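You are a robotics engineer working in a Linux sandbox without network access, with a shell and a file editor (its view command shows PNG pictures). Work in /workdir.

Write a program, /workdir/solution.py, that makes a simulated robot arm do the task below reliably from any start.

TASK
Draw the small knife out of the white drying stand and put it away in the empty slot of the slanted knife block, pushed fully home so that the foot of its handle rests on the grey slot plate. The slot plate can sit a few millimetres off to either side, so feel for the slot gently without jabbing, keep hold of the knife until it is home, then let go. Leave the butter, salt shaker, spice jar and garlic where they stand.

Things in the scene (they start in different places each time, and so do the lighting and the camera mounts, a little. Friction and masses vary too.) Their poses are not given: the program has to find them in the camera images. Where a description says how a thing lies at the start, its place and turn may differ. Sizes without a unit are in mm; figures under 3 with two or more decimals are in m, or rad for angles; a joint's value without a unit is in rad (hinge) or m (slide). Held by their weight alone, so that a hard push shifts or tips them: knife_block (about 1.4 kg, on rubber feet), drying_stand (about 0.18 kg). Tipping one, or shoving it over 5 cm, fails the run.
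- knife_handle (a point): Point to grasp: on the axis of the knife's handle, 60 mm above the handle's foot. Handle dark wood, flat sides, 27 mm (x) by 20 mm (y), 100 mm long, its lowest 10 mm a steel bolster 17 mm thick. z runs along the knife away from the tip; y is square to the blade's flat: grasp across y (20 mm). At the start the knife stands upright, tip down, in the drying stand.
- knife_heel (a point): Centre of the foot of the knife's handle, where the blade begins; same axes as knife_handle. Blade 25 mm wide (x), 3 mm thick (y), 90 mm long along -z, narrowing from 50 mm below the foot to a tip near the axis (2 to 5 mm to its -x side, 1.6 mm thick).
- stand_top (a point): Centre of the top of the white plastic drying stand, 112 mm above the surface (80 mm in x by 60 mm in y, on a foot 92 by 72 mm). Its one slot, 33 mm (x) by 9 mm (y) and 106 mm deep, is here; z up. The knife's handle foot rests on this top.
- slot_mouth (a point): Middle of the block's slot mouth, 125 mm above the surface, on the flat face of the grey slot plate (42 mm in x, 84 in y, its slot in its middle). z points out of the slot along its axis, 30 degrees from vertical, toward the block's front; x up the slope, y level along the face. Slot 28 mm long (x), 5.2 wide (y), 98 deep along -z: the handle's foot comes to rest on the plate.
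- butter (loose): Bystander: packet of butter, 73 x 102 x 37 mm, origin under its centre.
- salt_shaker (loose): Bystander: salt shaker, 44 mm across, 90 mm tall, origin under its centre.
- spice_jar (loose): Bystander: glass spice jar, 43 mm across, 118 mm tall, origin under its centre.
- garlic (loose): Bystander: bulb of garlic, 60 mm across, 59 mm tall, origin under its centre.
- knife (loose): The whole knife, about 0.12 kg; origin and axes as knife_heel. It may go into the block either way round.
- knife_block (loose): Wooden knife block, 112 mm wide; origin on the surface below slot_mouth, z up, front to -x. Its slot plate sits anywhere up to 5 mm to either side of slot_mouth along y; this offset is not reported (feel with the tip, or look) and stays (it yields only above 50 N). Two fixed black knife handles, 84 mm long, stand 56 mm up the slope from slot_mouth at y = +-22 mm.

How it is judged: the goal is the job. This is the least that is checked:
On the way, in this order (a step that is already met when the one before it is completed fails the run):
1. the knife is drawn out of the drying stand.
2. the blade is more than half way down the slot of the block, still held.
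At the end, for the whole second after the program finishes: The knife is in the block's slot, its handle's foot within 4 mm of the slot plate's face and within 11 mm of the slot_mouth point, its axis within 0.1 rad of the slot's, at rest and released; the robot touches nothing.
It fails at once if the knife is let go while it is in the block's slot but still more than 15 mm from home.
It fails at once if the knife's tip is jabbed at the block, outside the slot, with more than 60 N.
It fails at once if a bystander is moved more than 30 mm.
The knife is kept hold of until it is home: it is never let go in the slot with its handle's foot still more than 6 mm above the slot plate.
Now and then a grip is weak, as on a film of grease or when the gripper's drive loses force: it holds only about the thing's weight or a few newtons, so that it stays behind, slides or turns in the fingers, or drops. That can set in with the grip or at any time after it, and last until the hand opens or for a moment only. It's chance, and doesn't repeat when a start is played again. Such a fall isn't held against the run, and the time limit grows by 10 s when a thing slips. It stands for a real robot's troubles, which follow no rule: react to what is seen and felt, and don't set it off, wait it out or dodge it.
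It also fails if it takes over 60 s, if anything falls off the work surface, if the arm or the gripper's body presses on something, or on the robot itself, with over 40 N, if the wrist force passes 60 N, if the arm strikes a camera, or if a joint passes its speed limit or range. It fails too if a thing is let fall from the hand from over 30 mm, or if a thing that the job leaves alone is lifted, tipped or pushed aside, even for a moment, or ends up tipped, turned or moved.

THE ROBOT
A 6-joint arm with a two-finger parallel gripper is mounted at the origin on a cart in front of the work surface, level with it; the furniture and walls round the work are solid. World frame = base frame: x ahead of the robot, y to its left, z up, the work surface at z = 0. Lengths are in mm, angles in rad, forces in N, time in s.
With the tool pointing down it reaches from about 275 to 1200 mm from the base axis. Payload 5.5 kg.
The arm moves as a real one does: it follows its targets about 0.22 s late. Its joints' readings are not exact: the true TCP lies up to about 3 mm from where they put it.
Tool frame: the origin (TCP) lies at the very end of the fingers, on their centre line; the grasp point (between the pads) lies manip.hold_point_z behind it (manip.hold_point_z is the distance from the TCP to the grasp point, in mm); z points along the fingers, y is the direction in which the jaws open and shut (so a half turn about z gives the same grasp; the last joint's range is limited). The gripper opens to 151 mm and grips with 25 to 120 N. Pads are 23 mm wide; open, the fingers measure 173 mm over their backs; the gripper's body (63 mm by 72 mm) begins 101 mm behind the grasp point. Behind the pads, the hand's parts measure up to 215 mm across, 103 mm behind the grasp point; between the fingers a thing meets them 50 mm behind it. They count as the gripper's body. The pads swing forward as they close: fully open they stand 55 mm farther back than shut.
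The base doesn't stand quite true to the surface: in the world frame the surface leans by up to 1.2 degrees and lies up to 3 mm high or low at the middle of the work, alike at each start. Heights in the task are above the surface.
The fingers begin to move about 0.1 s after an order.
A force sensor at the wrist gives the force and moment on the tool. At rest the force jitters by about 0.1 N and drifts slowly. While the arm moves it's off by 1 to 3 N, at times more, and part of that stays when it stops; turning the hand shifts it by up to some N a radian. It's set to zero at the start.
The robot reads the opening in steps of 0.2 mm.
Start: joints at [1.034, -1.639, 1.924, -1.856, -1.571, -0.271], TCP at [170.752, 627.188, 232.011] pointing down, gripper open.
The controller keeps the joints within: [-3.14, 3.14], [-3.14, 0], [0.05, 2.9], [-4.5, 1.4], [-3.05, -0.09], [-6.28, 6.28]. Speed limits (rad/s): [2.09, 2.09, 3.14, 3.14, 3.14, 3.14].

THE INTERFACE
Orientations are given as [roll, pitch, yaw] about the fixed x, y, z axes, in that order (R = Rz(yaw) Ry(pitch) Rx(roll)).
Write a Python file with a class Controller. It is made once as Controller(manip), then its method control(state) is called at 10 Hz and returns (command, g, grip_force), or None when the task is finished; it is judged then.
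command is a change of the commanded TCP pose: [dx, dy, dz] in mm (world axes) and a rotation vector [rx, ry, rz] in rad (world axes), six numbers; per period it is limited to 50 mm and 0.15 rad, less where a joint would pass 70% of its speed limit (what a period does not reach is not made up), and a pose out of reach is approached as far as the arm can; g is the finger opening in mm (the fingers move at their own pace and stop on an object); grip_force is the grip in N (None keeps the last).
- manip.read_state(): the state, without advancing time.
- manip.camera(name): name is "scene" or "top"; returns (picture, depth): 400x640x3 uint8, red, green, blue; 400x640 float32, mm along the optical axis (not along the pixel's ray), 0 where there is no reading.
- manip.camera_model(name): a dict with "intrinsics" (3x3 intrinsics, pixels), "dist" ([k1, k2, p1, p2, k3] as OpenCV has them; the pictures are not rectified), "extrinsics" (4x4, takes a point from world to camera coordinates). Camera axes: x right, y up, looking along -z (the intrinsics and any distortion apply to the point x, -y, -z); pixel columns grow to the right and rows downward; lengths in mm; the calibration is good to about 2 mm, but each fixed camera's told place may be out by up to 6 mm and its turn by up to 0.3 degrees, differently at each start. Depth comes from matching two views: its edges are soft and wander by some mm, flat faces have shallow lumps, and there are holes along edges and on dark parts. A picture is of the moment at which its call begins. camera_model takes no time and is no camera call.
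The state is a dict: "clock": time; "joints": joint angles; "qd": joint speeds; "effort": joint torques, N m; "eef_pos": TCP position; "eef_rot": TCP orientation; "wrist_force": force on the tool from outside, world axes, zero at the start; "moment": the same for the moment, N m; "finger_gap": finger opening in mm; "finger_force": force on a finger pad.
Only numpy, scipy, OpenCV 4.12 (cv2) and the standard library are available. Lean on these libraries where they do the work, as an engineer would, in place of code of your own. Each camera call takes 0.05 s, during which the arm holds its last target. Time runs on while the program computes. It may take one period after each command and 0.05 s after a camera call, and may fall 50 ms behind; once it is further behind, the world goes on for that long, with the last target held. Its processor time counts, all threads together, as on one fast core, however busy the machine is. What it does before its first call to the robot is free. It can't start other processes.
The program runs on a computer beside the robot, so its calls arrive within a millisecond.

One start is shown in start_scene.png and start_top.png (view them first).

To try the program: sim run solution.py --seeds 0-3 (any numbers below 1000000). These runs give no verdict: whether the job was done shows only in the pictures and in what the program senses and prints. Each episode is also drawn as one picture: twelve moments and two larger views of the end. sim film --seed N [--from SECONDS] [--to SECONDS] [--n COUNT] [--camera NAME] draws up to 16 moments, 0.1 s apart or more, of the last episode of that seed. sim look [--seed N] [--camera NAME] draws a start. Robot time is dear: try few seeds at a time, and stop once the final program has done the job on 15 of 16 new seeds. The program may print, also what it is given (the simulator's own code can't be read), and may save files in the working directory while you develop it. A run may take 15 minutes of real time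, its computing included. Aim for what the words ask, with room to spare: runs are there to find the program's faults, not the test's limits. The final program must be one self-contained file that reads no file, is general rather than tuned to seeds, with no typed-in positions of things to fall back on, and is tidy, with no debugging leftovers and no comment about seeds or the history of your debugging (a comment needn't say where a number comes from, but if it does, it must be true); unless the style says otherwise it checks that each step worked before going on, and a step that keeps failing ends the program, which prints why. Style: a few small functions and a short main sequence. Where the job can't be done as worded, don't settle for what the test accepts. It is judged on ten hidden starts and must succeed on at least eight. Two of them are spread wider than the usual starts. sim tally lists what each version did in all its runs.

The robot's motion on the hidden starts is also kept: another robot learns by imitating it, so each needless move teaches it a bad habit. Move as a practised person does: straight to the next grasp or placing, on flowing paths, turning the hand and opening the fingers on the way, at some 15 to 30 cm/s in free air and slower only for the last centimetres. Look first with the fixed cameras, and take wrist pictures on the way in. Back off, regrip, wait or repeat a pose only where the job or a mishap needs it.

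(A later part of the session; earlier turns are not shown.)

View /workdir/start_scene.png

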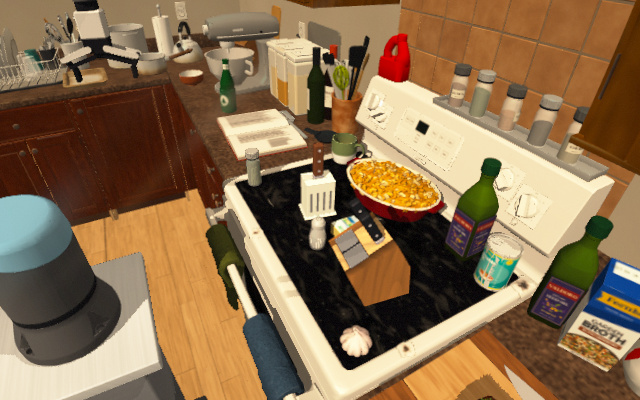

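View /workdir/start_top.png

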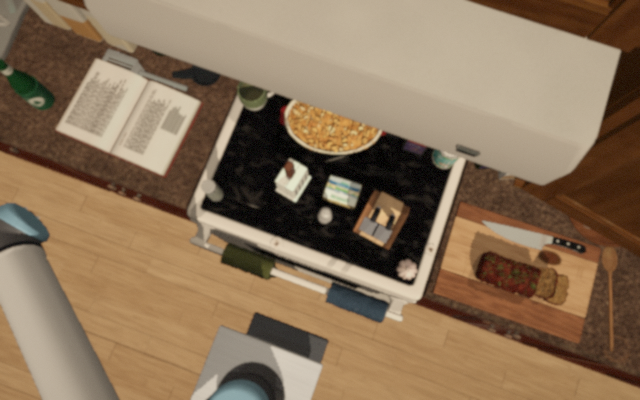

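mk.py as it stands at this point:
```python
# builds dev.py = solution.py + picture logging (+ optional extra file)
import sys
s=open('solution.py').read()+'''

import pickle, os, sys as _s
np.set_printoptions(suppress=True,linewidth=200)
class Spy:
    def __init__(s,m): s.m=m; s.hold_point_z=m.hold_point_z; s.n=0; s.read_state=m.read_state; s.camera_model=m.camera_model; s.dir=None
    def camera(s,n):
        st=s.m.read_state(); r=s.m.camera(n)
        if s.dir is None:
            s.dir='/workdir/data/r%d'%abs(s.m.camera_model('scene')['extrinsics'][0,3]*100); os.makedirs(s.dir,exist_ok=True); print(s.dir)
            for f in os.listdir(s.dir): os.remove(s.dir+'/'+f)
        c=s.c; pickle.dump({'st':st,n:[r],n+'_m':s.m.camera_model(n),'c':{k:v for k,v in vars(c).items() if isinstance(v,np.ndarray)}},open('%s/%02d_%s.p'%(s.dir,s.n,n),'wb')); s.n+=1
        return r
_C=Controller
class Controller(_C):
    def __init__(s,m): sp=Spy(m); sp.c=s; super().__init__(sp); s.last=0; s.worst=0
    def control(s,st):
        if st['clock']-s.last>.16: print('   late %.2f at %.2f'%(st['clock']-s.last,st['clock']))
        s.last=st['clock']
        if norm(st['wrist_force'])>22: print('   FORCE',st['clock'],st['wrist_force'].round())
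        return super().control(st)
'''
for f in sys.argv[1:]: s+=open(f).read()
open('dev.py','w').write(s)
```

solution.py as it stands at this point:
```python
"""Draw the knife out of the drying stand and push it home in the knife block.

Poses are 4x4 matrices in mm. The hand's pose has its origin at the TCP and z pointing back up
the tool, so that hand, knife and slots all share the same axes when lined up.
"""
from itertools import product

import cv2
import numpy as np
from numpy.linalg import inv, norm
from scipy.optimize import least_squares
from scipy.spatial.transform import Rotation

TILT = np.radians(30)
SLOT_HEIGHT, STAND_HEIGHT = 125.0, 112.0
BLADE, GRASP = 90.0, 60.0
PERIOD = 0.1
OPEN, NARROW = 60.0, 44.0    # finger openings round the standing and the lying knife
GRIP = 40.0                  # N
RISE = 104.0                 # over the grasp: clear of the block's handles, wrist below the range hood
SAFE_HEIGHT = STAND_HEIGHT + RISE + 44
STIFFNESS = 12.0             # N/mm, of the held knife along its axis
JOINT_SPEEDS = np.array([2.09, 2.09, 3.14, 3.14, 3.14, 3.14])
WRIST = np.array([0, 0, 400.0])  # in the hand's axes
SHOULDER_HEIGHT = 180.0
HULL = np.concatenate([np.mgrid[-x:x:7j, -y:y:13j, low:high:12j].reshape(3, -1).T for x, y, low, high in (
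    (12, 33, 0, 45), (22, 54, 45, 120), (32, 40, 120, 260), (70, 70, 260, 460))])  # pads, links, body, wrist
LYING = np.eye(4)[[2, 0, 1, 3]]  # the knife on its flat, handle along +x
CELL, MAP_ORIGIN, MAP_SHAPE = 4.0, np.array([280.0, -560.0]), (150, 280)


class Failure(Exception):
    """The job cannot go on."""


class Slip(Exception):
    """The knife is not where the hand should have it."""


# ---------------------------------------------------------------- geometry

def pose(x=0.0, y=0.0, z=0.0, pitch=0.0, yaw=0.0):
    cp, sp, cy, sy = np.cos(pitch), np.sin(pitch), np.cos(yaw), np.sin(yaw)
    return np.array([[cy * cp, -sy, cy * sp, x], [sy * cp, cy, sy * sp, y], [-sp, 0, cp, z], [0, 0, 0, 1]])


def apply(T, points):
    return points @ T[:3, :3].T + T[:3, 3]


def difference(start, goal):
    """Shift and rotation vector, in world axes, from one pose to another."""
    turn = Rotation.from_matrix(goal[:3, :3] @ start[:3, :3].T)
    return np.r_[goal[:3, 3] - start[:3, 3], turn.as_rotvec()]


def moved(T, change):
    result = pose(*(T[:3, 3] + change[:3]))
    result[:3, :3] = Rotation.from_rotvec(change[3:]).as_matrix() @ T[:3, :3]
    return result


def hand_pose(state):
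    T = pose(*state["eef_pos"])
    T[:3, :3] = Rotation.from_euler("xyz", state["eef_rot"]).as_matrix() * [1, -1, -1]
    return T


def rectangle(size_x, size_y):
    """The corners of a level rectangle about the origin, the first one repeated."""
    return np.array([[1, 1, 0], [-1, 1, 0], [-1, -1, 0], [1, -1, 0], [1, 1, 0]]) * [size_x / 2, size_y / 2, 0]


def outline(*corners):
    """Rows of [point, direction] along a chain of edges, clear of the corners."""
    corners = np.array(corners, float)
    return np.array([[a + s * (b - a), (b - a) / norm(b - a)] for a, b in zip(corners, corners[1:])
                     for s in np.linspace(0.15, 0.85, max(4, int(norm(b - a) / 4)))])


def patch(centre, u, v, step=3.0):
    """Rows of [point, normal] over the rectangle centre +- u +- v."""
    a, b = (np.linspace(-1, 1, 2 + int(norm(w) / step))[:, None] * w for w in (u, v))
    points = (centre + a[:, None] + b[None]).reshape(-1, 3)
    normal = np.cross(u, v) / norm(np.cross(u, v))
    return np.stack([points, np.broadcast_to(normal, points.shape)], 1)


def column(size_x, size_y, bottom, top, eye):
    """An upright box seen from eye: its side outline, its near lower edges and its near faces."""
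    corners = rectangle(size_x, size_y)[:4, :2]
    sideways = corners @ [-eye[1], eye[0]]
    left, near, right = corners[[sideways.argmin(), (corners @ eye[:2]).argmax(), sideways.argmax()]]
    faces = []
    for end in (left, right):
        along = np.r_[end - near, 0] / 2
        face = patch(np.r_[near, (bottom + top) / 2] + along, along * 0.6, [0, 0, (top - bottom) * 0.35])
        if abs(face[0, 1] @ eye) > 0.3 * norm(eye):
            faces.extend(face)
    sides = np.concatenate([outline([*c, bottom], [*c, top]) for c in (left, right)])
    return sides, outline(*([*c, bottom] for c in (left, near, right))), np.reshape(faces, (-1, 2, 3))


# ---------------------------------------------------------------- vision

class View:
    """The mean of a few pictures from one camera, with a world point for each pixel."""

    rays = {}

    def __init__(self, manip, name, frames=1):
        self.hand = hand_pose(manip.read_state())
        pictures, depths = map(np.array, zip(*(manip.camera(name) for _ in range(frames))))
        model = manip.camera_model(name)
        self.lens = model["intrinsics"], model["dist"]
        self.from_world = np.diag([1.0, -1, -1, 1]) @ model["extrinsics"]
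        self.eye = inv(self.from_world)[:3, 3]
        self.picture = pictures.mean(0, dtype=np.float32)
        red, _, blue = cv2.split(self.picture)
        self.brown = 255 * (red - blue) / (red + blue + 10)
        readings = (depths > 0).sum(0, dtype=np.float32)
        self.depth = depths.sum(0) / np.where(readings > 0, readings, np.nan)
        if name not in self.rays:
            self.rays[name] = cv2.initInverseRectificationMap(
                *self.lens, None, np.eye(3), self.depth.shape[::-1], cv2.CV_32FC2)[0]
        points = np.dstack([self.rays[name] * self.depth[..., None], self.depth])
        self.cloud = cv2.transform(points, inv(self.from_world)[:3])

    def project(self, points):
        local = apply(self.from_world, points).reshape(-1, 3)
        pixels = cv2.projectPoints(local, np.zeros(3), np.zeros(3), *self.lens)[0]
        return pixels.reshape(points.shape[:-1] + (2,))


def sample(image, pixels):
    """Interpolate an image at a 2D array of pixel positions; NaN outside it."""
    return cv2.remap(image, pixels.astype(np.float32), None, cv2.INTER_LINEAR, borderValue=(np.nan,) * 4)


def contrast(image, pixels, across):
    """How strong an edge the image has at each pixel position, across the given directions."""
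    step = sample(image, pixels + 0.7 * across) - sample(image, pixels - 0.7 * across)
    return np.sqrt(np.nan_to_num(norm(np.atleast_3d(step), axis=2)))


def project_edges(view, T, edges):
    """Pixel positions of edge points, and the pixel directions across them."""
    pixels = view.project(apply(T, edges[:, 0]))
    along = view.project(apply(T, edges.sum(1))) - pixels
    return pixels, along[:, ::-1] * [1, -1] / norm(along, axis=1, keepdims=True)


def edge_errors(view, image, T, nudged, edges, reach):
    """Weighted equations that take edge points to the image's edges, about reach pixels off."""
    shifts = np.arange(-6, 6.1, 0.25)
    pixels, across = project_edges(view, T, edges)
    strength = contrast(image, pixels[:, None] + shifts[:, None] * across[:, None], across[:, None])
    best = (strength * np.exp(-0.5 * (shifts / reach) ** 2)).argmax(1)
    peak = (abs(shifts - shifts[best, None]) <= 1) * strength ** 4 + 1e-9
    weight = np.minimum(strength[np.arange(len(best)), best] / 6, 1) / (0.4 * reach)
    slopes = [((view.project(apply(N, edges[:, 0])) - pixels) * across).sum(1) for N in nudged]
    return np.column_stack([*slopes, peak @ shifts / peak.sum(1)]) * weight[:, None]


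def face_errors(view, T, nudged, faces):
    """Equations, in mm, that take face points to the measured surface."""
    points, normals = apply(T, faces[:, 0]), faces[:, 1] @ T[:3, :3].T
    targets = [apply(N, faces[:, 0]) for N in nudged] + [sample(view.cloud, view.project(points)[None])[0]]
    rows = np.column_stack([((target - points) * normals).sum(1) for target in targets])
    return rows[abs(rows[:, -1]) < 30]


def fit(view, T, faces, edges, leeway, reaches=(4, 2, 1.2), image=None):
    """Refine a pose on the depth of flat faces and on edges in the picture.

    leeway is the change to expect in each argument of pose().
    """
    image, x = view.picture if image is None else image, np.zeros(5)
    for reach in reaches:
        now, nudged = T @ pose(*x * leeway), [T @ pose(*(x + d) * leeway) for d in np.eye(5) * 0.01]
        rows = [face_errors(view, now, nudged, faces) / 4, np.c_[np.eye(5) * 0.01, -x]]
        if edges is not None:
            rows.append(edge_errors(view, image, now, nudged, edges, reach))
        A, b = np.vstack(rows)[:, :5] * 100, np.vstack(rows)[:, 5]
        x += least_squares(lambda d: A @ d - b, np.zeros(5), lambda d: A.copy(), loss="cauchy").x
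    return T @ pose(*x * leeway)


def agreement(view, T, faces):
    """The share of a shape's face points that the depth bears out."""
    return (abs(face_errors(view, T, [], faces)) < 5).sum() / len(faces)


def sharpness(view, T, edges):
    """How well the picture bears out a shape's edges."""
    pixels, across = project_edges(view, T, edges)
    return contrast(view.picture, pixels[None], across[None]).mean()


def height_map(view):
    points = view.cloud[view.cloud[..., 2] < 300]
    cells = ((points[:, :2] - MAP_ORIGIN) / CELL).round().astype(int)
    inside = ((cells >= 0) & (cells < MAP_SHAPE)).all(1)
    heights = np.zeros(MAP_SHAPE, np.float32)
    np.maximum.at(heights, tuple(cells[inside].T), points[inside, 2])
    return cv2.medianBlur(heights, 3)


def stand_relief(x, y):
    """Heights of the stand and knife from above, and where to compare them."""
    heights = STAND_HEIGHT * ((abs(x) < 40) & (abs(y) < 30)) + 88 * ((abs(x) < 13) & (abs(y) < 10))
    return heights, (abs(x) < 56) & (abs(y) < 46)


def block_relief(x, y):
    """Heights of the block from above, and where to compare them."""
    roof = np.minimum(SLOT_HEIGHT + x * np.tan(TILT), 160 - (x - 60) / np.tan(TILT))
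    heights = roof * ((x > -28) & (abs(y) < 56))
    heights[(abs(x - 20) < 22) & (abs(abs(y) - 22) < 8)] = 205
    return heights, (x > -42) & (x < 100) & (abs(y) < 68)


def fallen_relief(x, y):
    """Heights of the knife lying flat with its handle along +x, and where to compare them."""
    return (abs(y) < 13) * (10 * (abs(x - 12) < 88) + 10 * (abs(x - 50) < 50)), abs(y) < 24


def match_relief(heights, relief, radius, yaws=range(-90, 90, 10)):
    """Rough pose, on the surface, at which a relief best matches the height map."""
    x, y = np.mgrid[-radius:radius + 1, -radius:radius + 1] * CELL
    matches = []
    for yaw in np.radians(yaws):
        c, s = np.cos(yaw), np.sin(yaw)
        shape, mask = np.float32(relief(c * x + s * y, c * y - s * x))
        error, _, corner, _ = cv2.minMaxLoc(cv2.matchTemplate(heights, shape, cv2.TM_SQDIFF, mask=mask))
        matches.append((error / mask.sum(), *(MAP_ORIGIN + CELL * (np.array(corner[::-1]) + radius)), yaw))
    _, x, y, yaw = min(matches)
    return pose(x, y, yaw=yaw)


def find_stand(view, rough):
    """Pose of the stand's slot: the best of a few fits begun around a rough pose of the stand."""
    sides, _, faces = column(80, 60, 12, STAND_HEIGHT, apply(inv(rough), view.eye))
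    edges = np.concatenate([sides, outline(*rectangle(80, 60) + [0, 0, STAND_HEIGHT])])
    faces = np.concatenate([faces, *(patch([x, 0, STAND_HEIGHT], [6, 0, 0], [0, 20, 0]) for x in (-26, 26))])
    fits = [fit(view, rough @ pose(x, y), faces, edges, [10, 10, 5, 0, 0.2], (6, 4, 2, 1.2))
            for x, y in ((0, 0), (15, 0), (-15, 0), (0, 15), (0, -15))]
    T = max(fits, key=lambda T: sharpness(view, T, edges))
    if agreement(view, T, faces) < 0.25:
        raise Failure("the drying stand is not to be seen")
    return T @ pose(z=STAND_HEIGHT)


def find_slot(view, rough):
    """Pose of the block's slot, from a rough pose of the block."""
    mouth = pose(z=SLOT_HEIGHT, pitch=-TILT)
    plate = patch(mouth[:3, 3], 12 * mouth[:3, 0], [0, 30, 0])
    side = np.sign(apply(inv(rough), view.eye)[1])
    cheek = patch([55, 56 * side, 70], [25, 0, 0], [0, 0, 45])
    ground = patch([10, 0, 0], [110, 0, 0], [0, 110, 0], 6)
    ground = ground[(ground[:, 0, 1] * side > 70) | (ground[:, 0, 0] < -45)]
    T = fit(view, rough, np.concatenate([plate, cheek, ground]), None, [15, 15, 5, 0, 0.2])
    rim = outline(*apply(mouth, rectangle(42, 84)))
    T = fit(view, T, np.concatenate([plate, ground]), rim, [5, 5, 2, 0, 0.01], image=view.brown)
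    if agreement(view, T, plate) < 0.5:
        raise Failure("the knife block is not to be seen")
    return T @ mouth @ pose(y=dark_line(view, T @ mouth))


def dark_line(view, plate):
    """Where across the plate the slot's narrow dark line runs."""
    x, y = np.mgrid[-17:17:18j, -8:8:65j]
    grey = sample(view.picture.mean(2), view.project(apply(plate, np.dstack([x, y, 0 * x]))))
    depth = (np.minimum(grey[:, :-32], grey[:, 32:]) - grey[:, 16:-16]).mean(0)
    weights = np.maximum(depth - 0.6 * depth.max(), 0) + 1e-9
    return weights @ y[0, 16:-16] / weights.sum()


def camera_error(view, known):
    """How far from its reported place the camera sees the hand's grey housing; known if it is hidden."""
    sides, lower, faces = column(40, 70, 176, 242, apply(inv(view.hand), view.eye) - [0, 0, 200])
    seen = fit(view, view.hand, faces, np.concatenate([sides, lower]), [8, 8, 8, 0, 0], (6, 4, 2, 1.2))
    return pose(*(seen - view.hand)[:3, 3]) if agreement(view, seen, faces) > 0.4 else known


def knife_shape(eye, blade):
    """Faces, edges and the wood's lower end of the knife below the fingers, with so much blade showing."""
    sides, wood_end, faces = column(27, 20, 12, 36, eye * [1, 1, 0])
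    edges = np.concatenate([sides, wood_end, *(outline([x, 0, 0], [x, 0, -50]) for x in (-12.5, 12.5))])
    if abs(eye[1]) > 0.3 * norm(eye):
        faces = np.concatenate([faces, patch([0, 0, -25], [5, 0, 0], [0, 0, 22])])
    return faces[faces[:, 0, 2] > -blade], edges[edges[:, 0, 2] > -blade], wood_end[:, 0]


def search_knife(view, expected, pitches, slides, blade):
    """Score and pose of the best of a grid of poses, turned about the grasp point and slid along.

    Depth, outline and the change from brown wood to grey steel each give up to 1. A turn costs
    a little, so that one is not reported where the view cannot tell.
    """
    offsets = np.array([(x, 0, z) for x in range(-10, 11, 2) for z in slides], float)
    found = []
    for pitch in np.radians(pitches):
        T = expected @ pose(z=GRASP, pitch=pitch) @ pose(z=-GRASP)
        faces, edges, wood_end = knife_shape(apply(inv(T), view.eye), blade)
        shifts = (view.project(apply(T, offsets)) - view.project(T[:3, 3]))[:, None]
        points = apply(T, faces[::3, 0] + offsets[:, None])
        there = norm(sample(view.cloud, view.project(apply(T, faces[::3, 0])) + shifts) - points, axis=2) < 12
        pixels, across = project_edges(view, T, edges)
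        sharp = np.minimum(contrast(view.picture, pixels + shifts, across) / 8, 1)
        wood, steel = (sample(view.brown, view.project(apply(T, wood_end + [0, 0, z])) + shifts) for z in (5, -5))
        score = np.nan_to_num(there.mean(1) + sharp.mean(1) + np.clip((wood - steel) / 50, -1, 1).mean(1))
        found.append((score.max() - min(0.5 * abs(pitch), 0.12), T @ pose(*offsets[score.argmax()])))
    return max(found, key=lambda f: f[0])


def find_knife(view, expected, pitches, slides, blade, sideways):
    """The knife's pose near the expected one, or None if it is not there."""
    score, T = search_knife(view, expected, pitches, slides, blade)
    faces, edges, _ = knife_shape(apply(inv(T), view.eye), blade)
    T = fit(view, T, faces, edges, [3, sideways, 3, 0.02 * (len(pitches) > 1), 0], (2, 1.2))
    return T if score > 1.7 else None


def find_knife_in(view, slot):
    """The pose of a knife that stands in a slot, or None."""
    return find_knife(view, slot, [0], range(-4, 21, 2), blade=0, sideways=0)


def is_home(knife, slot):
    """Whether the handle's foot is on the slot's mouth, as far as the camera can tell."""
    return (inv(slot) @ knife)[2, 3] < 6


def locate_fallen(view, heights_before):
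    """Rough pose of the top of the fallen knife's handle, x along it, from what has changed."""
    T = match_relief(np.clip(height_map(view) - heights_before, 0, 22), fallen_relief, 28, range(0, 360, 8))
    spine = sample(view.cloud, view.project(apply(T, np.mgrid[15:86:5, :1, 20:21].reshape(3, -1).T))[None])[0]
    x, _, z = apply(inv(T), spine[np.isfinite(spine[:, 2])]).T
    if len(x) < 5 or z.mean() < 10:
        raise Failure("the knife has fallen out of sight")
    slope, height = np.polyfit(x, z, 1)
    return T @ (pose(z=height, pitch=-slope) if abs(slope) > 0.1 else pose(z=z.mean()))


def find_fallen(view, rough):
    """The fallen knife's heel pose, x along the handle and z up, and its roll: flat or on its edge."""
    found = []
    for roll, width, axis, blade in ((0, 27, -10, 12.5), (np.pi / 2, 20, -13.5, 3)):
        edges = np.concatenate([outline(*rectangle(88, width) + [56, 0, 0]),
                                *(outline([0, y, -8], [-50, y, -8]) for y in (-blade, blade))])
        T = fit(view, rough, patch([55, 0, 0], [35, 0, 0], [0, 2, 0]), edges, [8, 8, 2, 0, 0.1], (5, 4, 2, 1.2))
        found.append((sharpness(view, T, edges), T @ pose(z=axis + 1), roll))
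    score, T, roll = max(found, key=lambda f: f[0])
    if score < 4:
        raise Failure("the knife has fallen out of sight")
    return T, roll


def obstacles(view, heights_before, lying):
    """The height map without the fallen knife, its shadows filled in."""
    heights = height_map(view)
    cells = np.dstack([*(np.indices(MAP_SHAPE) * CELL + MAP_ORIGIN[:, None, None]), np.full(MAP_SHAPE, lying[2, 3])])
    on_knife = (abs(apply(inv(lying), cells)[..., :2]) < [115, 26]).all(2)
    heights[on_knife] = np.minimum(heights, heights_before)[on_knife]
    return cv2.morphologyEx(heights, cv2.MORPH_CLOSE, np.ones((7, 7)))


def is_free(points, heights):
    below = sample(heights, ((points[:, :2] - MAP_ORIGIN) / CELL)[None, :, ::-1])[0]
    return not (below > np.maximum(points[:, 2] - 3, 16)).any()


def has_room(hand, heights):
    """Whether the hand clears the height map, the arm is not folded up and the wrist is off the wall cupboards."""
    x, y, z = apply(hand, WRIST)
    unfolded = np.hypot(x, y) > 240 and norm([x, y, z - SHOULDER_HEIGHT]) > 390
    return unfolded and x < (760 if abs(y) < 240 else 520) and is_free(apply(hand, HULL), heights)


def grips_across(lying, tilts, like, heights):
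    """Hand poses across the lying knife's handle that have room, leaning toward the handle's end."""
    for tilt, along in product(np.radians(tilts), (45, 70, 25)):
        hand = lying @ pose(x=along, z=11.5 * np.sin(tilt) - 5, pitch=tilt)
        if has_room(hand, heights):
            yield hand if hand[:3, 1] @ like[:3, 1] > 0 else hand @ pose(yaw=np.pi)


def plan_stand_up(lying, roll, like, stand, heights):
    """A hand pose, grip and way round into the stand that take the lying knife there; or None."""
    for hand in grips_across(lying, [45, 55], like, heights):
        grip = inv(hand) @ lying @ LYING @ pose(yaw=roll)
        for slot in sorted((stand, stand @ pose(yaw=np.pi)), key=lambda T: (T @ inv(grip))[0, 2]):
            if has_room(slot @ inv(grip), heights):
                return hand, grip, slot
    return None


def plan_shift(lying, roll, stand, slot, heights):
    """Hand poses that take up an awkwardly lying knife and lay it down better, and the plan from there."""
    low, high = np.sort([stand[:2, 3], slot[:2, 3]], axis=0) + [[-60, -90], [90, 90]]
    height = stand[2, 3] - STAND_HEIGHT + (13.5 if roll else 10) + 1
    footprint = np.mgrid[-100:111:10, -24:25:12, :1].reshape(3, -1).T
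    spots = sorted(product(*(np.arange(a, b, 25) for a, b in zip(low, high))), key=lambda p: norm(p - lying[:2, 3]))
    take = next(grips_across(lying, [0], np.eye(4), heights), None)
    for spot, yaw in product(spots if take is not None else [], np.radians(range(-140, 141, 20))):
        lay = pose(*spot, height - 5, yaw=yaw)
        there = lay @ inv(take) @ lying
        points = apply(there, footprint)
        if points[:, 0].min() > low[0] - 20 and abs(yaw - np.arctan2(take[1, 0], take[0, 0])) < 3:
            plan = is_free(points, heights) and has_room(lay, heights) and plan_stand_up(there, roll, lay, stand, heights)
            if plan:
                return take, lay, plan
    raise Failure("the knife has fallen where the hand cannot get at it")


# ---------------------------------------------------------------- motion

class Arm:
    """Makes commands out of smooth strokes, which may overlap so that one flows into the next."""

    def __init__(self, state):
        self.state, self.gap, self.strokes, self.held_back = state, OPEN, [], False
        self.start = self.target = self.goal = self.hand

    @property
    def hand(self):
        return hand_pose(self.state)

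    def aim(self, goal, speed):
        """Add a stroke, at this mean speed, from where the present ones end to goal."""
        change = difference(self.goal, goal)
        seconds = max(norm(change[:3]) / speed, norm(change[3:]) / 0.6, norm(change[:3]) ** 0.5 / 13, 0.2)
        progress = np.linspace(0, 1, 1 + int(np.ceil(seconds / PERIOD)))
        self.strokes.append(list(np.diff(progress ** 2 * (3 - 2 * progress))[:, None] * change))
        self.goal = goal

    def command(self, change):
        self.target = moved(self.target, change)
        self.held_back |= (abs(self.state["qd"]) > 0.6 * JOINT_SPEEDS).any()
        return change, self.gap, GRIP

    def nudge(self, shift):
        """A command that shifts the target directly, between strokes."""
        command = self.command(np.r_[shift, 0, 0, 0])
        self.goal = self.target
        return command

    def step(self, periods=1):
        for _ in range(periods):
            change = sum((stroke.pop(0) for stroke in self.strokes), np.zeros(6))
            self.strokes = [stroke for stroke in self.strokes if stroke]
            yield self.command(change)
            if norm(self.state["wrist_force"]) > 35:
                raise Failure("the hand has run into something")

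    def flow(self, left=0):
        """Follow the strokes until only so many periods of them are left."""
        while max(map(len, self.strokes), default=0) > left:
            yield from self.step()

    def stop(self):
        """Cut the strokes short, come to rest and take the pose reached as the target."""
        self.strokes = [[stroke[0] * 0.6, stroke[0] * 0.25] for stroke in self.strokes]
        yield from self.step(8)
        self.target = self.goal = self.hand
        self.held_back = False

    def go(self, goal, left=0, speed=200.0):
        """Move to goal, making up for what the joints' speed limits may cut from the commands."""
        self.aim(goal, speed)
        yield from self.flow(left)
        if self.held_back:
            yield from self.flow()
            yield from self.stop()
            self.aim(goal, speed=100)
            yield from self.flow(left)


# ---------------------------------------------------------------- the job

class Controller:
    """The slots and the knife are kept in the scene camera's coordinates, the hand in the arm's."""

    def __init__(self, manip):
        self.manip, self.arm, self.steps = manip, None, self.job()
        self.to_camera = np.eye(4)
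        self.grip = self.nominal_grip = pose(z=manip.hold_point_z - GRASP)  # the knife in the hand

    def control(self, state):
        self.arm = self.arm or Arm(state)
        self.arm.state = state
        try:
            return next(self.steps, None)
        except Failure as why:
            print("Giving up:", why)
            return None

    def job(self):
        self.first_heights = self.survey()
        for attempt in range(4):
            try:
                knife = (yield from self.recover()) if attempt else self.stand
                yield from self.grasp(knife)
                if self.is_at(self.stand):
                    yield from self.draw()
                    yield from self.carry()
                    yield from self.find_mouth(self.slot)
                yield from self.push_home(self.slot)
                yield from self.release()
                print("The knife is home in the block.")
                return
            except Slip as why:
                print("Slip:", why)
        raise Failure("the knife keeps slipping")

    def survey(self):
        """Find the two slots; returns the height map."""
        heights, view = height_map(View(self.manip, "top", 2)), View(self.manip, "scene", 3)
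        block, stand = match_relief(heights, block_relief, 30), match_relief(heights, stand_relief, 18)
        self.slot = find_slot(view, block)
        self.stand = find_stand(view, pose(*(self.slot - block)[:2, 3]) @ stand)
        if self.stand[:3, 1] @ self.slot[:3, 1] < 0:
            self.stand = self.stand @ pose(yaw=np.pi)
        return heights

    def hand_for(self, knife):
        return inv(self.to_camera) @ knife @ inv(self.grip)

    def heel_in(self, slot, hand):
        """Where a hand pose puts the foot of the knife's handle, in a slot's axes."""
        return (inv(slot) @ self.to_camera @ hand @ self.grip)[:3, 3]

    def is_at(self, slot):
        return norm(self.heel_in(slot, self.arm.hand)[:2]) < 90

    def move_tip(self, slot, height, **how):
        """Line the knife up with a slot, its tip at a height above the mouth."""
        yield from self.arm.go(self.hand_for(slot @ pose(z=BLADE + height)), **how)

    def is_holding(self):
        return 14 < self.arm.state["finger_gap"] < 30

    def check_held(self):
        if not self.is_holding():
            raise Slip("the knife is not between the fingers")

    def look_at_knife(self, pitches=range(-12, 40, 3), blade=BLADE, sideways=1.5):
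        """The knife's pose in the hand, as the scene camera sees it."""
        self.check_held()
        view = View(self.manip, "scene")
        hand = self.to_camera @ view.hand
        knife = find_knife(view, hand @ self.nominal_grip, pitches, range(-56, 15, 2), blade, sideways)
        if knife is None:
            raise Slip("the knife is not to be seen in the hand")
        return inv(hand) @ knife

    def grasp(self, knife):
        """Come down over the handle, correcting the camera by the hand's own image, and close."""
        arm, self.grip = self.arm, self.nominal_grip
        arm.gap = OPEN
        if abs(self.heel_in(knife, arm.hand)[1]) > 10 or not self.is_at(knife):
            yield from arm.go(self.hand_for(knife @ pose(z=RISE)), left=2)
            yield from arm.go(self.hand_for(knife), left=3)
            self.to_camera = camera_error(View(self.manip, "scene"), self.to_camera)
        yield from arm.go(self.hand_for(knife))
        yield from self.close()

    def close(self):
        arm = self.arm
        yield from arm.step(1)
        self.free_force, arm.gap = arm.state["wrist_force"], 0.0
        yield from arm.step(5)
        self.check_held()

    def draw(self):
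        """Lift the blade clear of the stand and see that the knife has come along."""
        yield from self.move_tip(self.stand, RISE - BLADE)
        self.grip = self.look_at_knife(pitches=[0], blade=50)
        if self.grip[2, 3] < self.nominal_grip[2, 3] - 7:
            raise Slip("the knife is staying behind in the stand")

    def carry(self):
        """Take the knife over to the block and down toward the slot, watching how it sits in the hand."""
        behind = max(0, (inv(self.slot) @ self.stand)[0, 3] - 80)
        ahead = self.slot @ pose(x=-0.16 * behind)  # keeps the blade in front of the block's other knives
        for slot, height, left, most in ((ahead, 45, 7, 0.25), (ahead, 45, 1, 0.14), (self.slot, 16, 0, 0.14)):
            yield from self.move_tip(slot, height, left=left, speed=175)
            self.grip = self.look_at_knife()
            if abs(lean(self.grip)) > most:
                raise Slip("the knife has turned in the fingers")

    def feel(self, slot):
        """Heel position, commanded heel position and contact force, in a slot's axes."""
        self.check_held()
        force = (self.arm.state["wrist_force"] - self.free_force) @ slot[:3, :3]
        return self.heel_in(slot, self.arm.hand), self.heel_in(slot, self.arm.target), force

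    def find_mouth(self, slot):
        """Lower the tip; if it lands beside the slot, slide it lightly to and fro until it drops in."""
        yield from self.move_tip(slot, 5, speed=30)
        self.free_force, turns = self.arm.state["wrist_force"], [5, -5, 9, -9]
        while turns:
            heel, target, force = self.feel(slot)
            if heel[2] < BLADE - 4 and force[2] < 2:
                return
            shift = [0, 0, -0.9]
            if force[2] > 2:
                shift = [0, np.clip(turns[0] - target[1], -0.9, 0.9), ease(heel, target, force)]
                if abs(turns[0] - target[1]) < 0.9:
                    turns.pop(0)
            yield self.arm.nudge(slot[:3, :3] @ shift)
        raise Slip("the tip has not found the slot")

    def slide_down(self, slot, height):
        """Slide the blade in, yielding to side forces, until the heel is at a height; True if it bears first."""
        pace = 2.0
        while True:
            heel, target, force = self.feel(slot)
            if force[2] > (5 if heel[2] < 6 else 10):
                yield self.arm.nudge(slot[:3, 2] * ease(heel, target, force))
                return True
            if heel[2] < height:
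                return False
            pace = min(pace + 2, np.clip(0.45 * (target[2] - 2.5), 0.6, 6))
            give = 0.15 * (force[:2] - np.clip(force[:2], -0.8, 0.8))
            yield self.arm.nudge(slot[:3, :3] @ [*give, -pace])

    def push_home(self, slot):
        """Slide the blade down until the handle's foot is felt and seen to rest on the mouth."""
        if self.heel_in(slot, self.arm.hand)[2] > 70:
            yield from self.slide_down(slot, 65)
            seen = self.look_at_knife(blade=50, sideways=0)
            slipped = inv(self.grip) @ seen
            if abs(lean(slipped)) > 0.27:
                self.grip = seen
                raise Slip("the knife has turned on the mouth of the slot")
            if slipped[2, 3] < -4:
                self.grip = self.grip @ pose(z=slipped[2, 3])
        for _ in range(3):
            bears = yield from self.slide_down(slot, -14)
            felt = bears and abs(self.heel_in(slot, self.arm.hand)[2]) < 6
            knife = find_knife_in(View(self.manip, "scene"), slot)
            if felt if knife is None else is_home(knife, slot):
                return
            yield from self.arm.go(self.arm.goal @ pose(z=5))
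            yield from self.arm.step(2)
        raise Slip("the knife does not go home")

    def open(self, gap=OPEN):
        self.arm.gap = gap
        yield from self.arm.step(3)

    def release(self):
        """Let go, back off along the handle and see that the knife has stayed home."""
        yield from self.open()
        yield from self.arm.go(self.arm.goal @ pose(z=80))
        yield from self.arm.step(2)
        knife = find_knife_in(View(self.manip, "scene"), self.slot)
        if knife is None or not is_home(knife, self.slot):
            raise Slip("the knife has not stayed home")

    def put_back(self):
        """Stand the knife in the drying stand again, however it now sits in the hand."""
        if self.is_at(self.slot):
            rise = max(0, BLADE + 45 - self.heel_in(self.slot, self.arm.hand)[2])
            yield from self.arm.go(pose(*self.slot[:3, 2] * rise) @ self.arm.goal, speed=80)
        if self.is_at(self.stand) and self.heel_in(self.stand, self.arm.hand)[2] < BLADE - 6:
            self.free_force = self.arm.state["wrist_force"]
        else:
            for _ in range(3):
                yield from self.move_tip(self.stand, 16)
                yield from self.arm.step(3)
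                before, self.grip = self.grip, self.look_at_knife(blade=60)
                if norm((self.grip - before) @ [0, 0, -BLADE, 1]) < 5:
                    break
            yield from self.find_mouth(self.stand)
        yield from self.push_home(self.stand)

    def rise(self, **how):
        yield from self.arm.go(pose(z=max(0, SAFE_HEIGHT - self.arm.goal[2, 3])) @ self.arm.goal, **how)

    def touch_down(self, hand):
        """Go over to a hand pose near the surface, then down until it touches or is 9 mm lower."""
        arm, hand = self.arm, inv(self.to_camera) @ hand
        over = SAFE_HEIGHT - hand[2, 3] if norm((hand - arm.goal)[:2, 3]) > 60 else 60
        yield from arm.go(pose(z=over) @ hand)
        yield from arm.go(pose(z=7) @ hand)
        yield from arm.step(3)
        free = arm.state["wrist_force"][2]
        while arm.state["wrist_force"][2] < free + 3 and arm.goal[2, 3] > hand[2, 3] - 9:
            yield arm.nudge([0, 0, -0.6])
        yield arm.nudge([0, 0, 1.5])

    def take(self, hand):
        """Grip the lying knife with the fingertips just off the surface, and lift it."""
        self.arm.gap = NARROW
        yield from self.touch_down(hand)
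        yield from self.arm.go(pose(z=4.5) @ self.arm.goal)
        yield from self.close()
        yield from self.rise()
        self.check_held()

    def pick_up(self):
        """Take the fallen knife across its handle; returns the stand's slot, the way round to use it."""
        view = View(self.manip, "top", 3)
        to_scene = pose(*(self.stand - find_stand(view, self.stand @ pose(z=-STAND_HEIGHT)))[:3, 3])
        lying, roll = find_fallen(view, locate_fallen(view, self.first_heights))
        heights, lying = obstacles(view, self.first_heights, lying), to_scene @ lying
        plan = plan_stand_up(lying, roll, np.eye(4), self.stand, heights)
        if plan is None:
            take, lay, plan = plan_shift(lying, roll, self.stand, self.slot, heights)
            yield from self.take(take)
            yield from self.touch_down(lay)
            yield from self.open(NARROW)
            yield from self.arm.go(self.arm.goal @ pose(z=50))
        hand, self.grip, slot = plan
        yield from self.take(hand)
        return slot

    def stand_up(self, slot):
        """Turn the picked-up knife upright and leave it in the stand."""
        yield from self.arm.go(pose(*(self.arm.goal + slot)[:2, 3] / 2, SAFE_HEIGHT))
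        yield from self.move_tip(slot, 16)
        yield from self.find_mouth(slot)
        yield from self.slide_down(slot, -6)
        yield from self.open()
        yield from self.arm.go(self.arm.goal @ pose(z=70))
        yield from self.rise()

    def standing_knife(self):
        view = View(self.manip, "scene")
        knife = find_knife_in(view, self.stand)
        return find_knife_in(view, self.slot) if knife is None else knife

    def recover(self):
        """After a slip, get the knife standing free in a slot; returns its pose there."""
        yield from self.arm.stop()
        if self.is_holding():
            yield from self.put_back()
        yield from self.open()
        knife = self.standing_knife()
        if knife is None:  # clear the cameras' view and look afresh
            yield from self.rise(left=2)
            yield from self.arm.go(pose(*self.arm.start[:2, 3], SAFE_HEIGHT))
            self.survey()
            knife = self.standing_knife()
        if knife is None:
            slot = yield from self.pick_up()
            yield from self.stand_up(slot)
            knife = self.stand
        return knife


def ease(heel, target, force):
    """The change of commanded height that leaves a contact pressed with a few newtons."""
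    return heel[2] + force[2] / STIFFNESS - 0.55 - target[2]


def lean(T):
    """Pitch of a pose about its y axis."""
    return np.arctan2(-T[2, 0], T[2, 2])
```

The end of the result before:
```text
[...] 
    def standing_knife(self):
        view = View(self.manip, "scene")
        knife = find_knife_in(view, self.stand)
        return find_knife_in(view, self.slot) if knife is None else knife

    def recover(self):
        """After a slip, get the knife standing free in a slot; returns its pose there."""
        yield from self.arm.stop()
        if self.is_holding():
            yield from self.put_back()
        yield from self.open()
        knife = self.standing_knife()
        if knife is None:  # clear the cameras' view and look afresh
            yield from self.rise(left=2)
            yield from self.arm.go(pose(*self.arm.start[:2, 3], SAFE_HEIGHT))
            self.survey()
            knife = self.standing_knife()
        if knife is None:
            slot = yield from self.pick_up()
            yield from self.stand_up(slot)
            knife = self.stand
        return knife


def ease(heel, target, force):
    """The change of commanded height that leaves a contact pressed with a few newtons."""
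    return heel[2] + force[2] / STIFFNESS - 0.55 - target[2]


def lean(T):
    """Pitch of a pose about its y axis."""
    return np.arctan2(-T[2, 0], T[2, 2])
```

```bash
cd /workdir; python3 - <<'E'
s=open('solution.py').read()
def rep(a,b):
    global s
    assert s.count(a)==1,(a,s.count(a)); s=s.replace(a,b)
s=s[:s.index("\n\ndef ease(")]
rep("def difference(",'''def lean(T):
    """Pitch of a pose about its y axis."""
    return np.arctan2(-T[2, 0], T[2, 2])


def difference(''')
rep("class Arm:",'''def ease(heel, target, force):
    """The change of commanded height that leaves a contact pressed with a few newtons."""
    return heel[2] + force[2] / STIFFNESS - 0.55 - target[2]


class Arm:''')
rep("range(-56, 15, 2)","range(-60, 15, 2)")
rep("for slot, height, left, most in ((ahead, 45, 7, 0.25), (ahead, 45, 1, 0.14), (self.slot, 16, 0, 0.14)):",
    "looks = ((ahead, 45, 7, 0.25), (ahead, 45, 1, 0.14), (self.slot, 16, 0, 0.14))\n        for slot, height, left, turn_allowed in looks:")
rep("> most:","> turn_allowed:")
rep("            if felt if knife is None else is_home(knife, slot):\n","            home = felt if knife is None else is_home(knife, slot)\n            if home:\n")
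rep("def locate_fallen(","# ---------------------------------------------------------------- a fallen knife\n\ndef locate_fallen(")
rep("SAFE_HEIGHT = STAND_HEIGHT + RISE + 44\n","SAFE_HEIGHT = 260.0          # of the TCP, likewise\n")
rep('''    def is_at(self, slot):
''','''    def is_at(self, slot):
        """Whether the hand is at this slot rather than elsewhere."""
''')
rep('''    def standing_knife(self):
''','''    def standing_knife(self):
        """The knife's pose if it stands in either slot, else None."""
''')
rep('''def is_free(points, heights):
''','''def is_free(points, heights):
    """Whether all points lie above whatever stands on the surface."""
''')
rep('''def height_map(view):
''','''def height_map(view):
    """Heights over the work surface, on a grid of cells."""
''')
rep('''up the tool, so that''' if False else '''all share the same axes when lined up.
''','''all share the same axes when lined up.

The top camera finds stand and block roughly. The scene camera then measures them, the hand and
the held knife, so that its own error cancels. The slot is entered by feel. After a slip the knife
goes back into the stand and the job starts over.
''')
open('solution.py','w').write(s)
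E
sed -n 322,462p solution.py; awk 'length>120' solution.py; grep -c print solution.py
echo 'JOINT_SPEEDS=JOINT_SPEEDS*0.45' > inj_j.py; python3 mk.py inj_j.py; sim run dev.py --seeds 18
```

```text
        score = np.nan_to_num(there.mean(1) + sharp.mean(1) + np.clip((wood - steel) / 50, -1, 1).mean(1))
        found.append((score.max() - min(0.5 * abs(pitch), 0.12), T @ pose(*offsets[score.argmax()])))
    return max(found, key=lambda f: f[0])


def find_knife(view, expected, pitches, slides, blade, sideways):
    """The knife's pose near the expected one, or None if it is not there."""
    score, T = search_knife(view, expected, pitches, slides, blade)
    faces, edges, _ = knife_shape(apply(inv(T), view.eye), blade)
    T = fit(view, T, faces, edges, [3, sideways, 3, 0.02 * (len(pitches) > 1), 0], (2, 1.2))
    return T if score > 1.7 else None


def find_knife_in(view, slot):
    """The pose of a knife that stands in a slot, or None."""
    return find_knife(view, slot, [0], range(-4, 21, 2), blade=0, sideways=0)


def is_home(knife, slot):
    """Whether the handle's foot is on the slot's mouth, as far as the camera can tell."""
    return (inv(slot) @ knife)[2, 3] < 6


# ---------------------------------------------------------------- a fallen knife

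def locate_fallen(view, heights_before):
    """Rough pose of the top of the fallen knife's handle, x along it, from what has changed."""
    T = match_relief(np.clip(height_map(view) - heights_before, 0, 22), fallen_relief, 28, range(0, 360, 8))
    spine = sample(view.cloud, view.project(apply(T, np.mgrid[15:86:5, :1, 20:21].reshape(3, -1).T))[None])[0]
    x, _, z = apply(inv(T), spine[np.isfinite(spine[:, 2])]).T
    if len(x) < 5 or z.mean() < 10:
        raise Failure("the knife has fallen out of sight")
    slope, height = np.polyfit(x, z, 1)
    return T @ (pose(z=height, pitch=-slope) if abs(slope) > 0.1 else pose(z=z.mean()))


def find_fallen(view, rough):
    """The fallen knife's heel pose, x along the handle and z up, and its roll: flat or on its edge."""
    found = []
    for roll, width, axis, blade in ((0, 27, -10, 12.5), (np.pi / 2, 20, -13.5, 3)):
        edges = np.concatenate([outline(*rectangle(88, width) + [56, 0, 0]),
                                *(outline([0, y, -8], [-50, y, -8]) for y in (-blade, blade))])
        T = fit(view, rough, patch([55, 0, 0], [35, 0, 0], [0, 2, 0]), edges, [8, 8, 2, 0, 0.1], (5, 4, 2, 1.2))
        found.append((sharpness(view, T, edges), T @ pose(z=axis + 1), roll))
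    score, T, roll = max(found, key=lambda f: f[0])
    if score < 4:
        raise Failure("the knife has fallen out of sight")
    return T, roll


def obstacles(view, heights_before, lying):
    """The height map without the fallen knife, its shadows filled in."""
    heights = height_map(view)
    cells = np.dstack([*(np.indices(MAP_SHAPE) * CELL + MAP_ORIGIN[:, None, None]), np.full(MAP_SHAPE, lying[2, 3])])
    on_knife = (abs(apply(inv(lying), cells)[..., :2]) < [115, 26]).all(2)
    heights[on_knife] = np.minimum(heights, heights_before)[on_knife]
    return cv2.morphologyEx(heights, cv2.MORPH_CLOSE, np.ones((7, 7)))


def is_free(points, heights):
    """Whether all points lie above whatever stands on the surface."""
    below = sample(heights, ((points[:, :2] - MAP_ORIGIN) / CELL)[None, :, ::-1])[0]
    return not (below > np.maximum(points[:, 2] - 3, 16)).any()


def has_room(hand, heights):
    """Whether the hand clears the height map, the arm is not folded up and the wrist is off the wall cupboards."""
    x, y, z = apply(hand, WRIST)
    unfolded = np.hypot(x, y) > 240 and norm([x, y, z - SHOULDER_HEIGHT]) > 390
    return unfolded and x < (760 if abs(y) < 240 else 520) and is_free(apply(hand, HULL), heights)


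def grips_across(lying, tilts, like, heights):
    """Hand poses across the lying knife's handle that have room, leaning toward the handle's end."""
    for tilt, along in product(np.radians(tilts), (45, 70, 25)):
        hand = lying @ pose(x=along, z=11.5 * np.sin(tilt) - 5, pitch=tilt)
        if has_room(hand, heights):
            yield hand if hand[:3, 1] @ like[:3, 1] > 0 else hand @ pose(yaw=np.pi)


def plan_stand_up(lying, roll, like, stand, heights):
    """A hand pose, grip and way round into the stand that take the lying knife there; or None."""
    for hand in grips_across(lying, [45, 55], like, heights):
        grip = inv(hand) @ lying @ LYING @ pose(yaw=roll)
        for slot in sorted((stand, stand @ pose(yaw=np.pi)), key=lambda T: (T @ inv(grip))[0, 2]):
            if has_room(slot @ inv(grip), heights):
                return hand, grip, slot
    return None


def plan_shift(lying, roll, stand, slot, heights):
    """Hand poses that take up an awkwardly lying knife and lay it down better, and the plan from there."""
    low, high = np.sort([stand[:2, 3], slot[:2, 3]], axis=0) + [[-60, -90], [90, 90]]
    height = stand[2, 3] - STAND_HEIGHT + (13.5 if roll else 10) + 1
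    footprint = np.mgrid[-100:111:10, -24:25:12, :1].reshape(3, -1).T
    spots = sorted(product(*(np.arange(a, b, 25) for a, b in zip(low, high))), key=lambda p: norm(p - lying[:2, 3]))
    take = next(grips_across(lying, [0], np.eye(4), heights), None)
    for spot, yaw in product(spots if take is not None else [], np.radians(range(-140, 141, 20))):
        lay = pose(*spot, height - 5, yaw=yaw)
        there = lay @ inv(take) @ lying
        points = apply(there, footprint)
        if points[:, 0].min() > low[0] - 20 and abs(yaw - np.arctan2(take[1, 0], take[0, 0])) < 3:
            plan = is_free(points, heights) and has_room(lay, heights) and plan_stand_up(there, roll, lay, stand, heights)
            if plan:
                return take, lay, plan
    raise Failure("the knife has fallen where the hand cannot get at it")


# ---------------------------------------------------------------- motion

def ease(heel, target, force):
    """The change of commanded height that leaves a contact pressed with a few newtons."""
    return heel[2] + force[2] / STIFFNESS - 0.55 - target[2]


class Arm:
    """Makes commands out of smooth strokes, which may overlap so that one flows into the next."""

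    def __init__(self, state):
        self.state, self.gap, self.strokes, self.held_back = state, OPEN, [], False
        self.start = self.target = self.goal = self.hand

    @property
    def hand(self):
        return hand_pose(self.state)

    def aim(self, goal, speed):
        """Add a stroke, at this mean speed, from where the present ones end to goal."""
        change = difference(self.goal, goal)
        seconds = max(norm(change[:3]) / speed, norm(change[3:]) / 0.6, norm(change[:3]) ** 0.5 / 13, 0.2)
        progress = np.linspace(0, 1, 1 + int(np.ceil(seconds / PERIOD)))
        self.strokes.append(list(np.diff(progress ** 2 * (3 - 2 * progress))[:, None] * change))
        self.goal = goal

    def command(self, change):
        self.target = moved(self.target, change)
        self.held_back |= (abs(self.state["qd"]) > 0.6 * JOINT_SPEEDS).any()
        return change, self.gap, GRIP

    def nudge(self, shift):
        """A command that shifts the target directly, between strokes."""
            plan = is_free(points, heights) and has_room(lay, heights) and plan_stand_up(there, roll, lay, stand, heights)
5
seed 18: ran (19.46 s, 0.51 s of it while the program computed)
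  peaks (forces smoothed over 0.04 s; joint_speed as a share of its limit): {'wrist_N': 22.7, 'joint_speed': 0.32}
  printed:
    /workdir/data/r49307
       late 0.63 at 0.63
       late 0.21 at 10.24
       late 0.21 at 11.95
       late 0.21 at 12.56
       late 0.20 at 14.96
       FORCE 16.8583 [-18.   0.  17.]
    The knife is home in the block.
seed 18 drawn, picture: /workdir/pics/film_62_18.png
1 run
```

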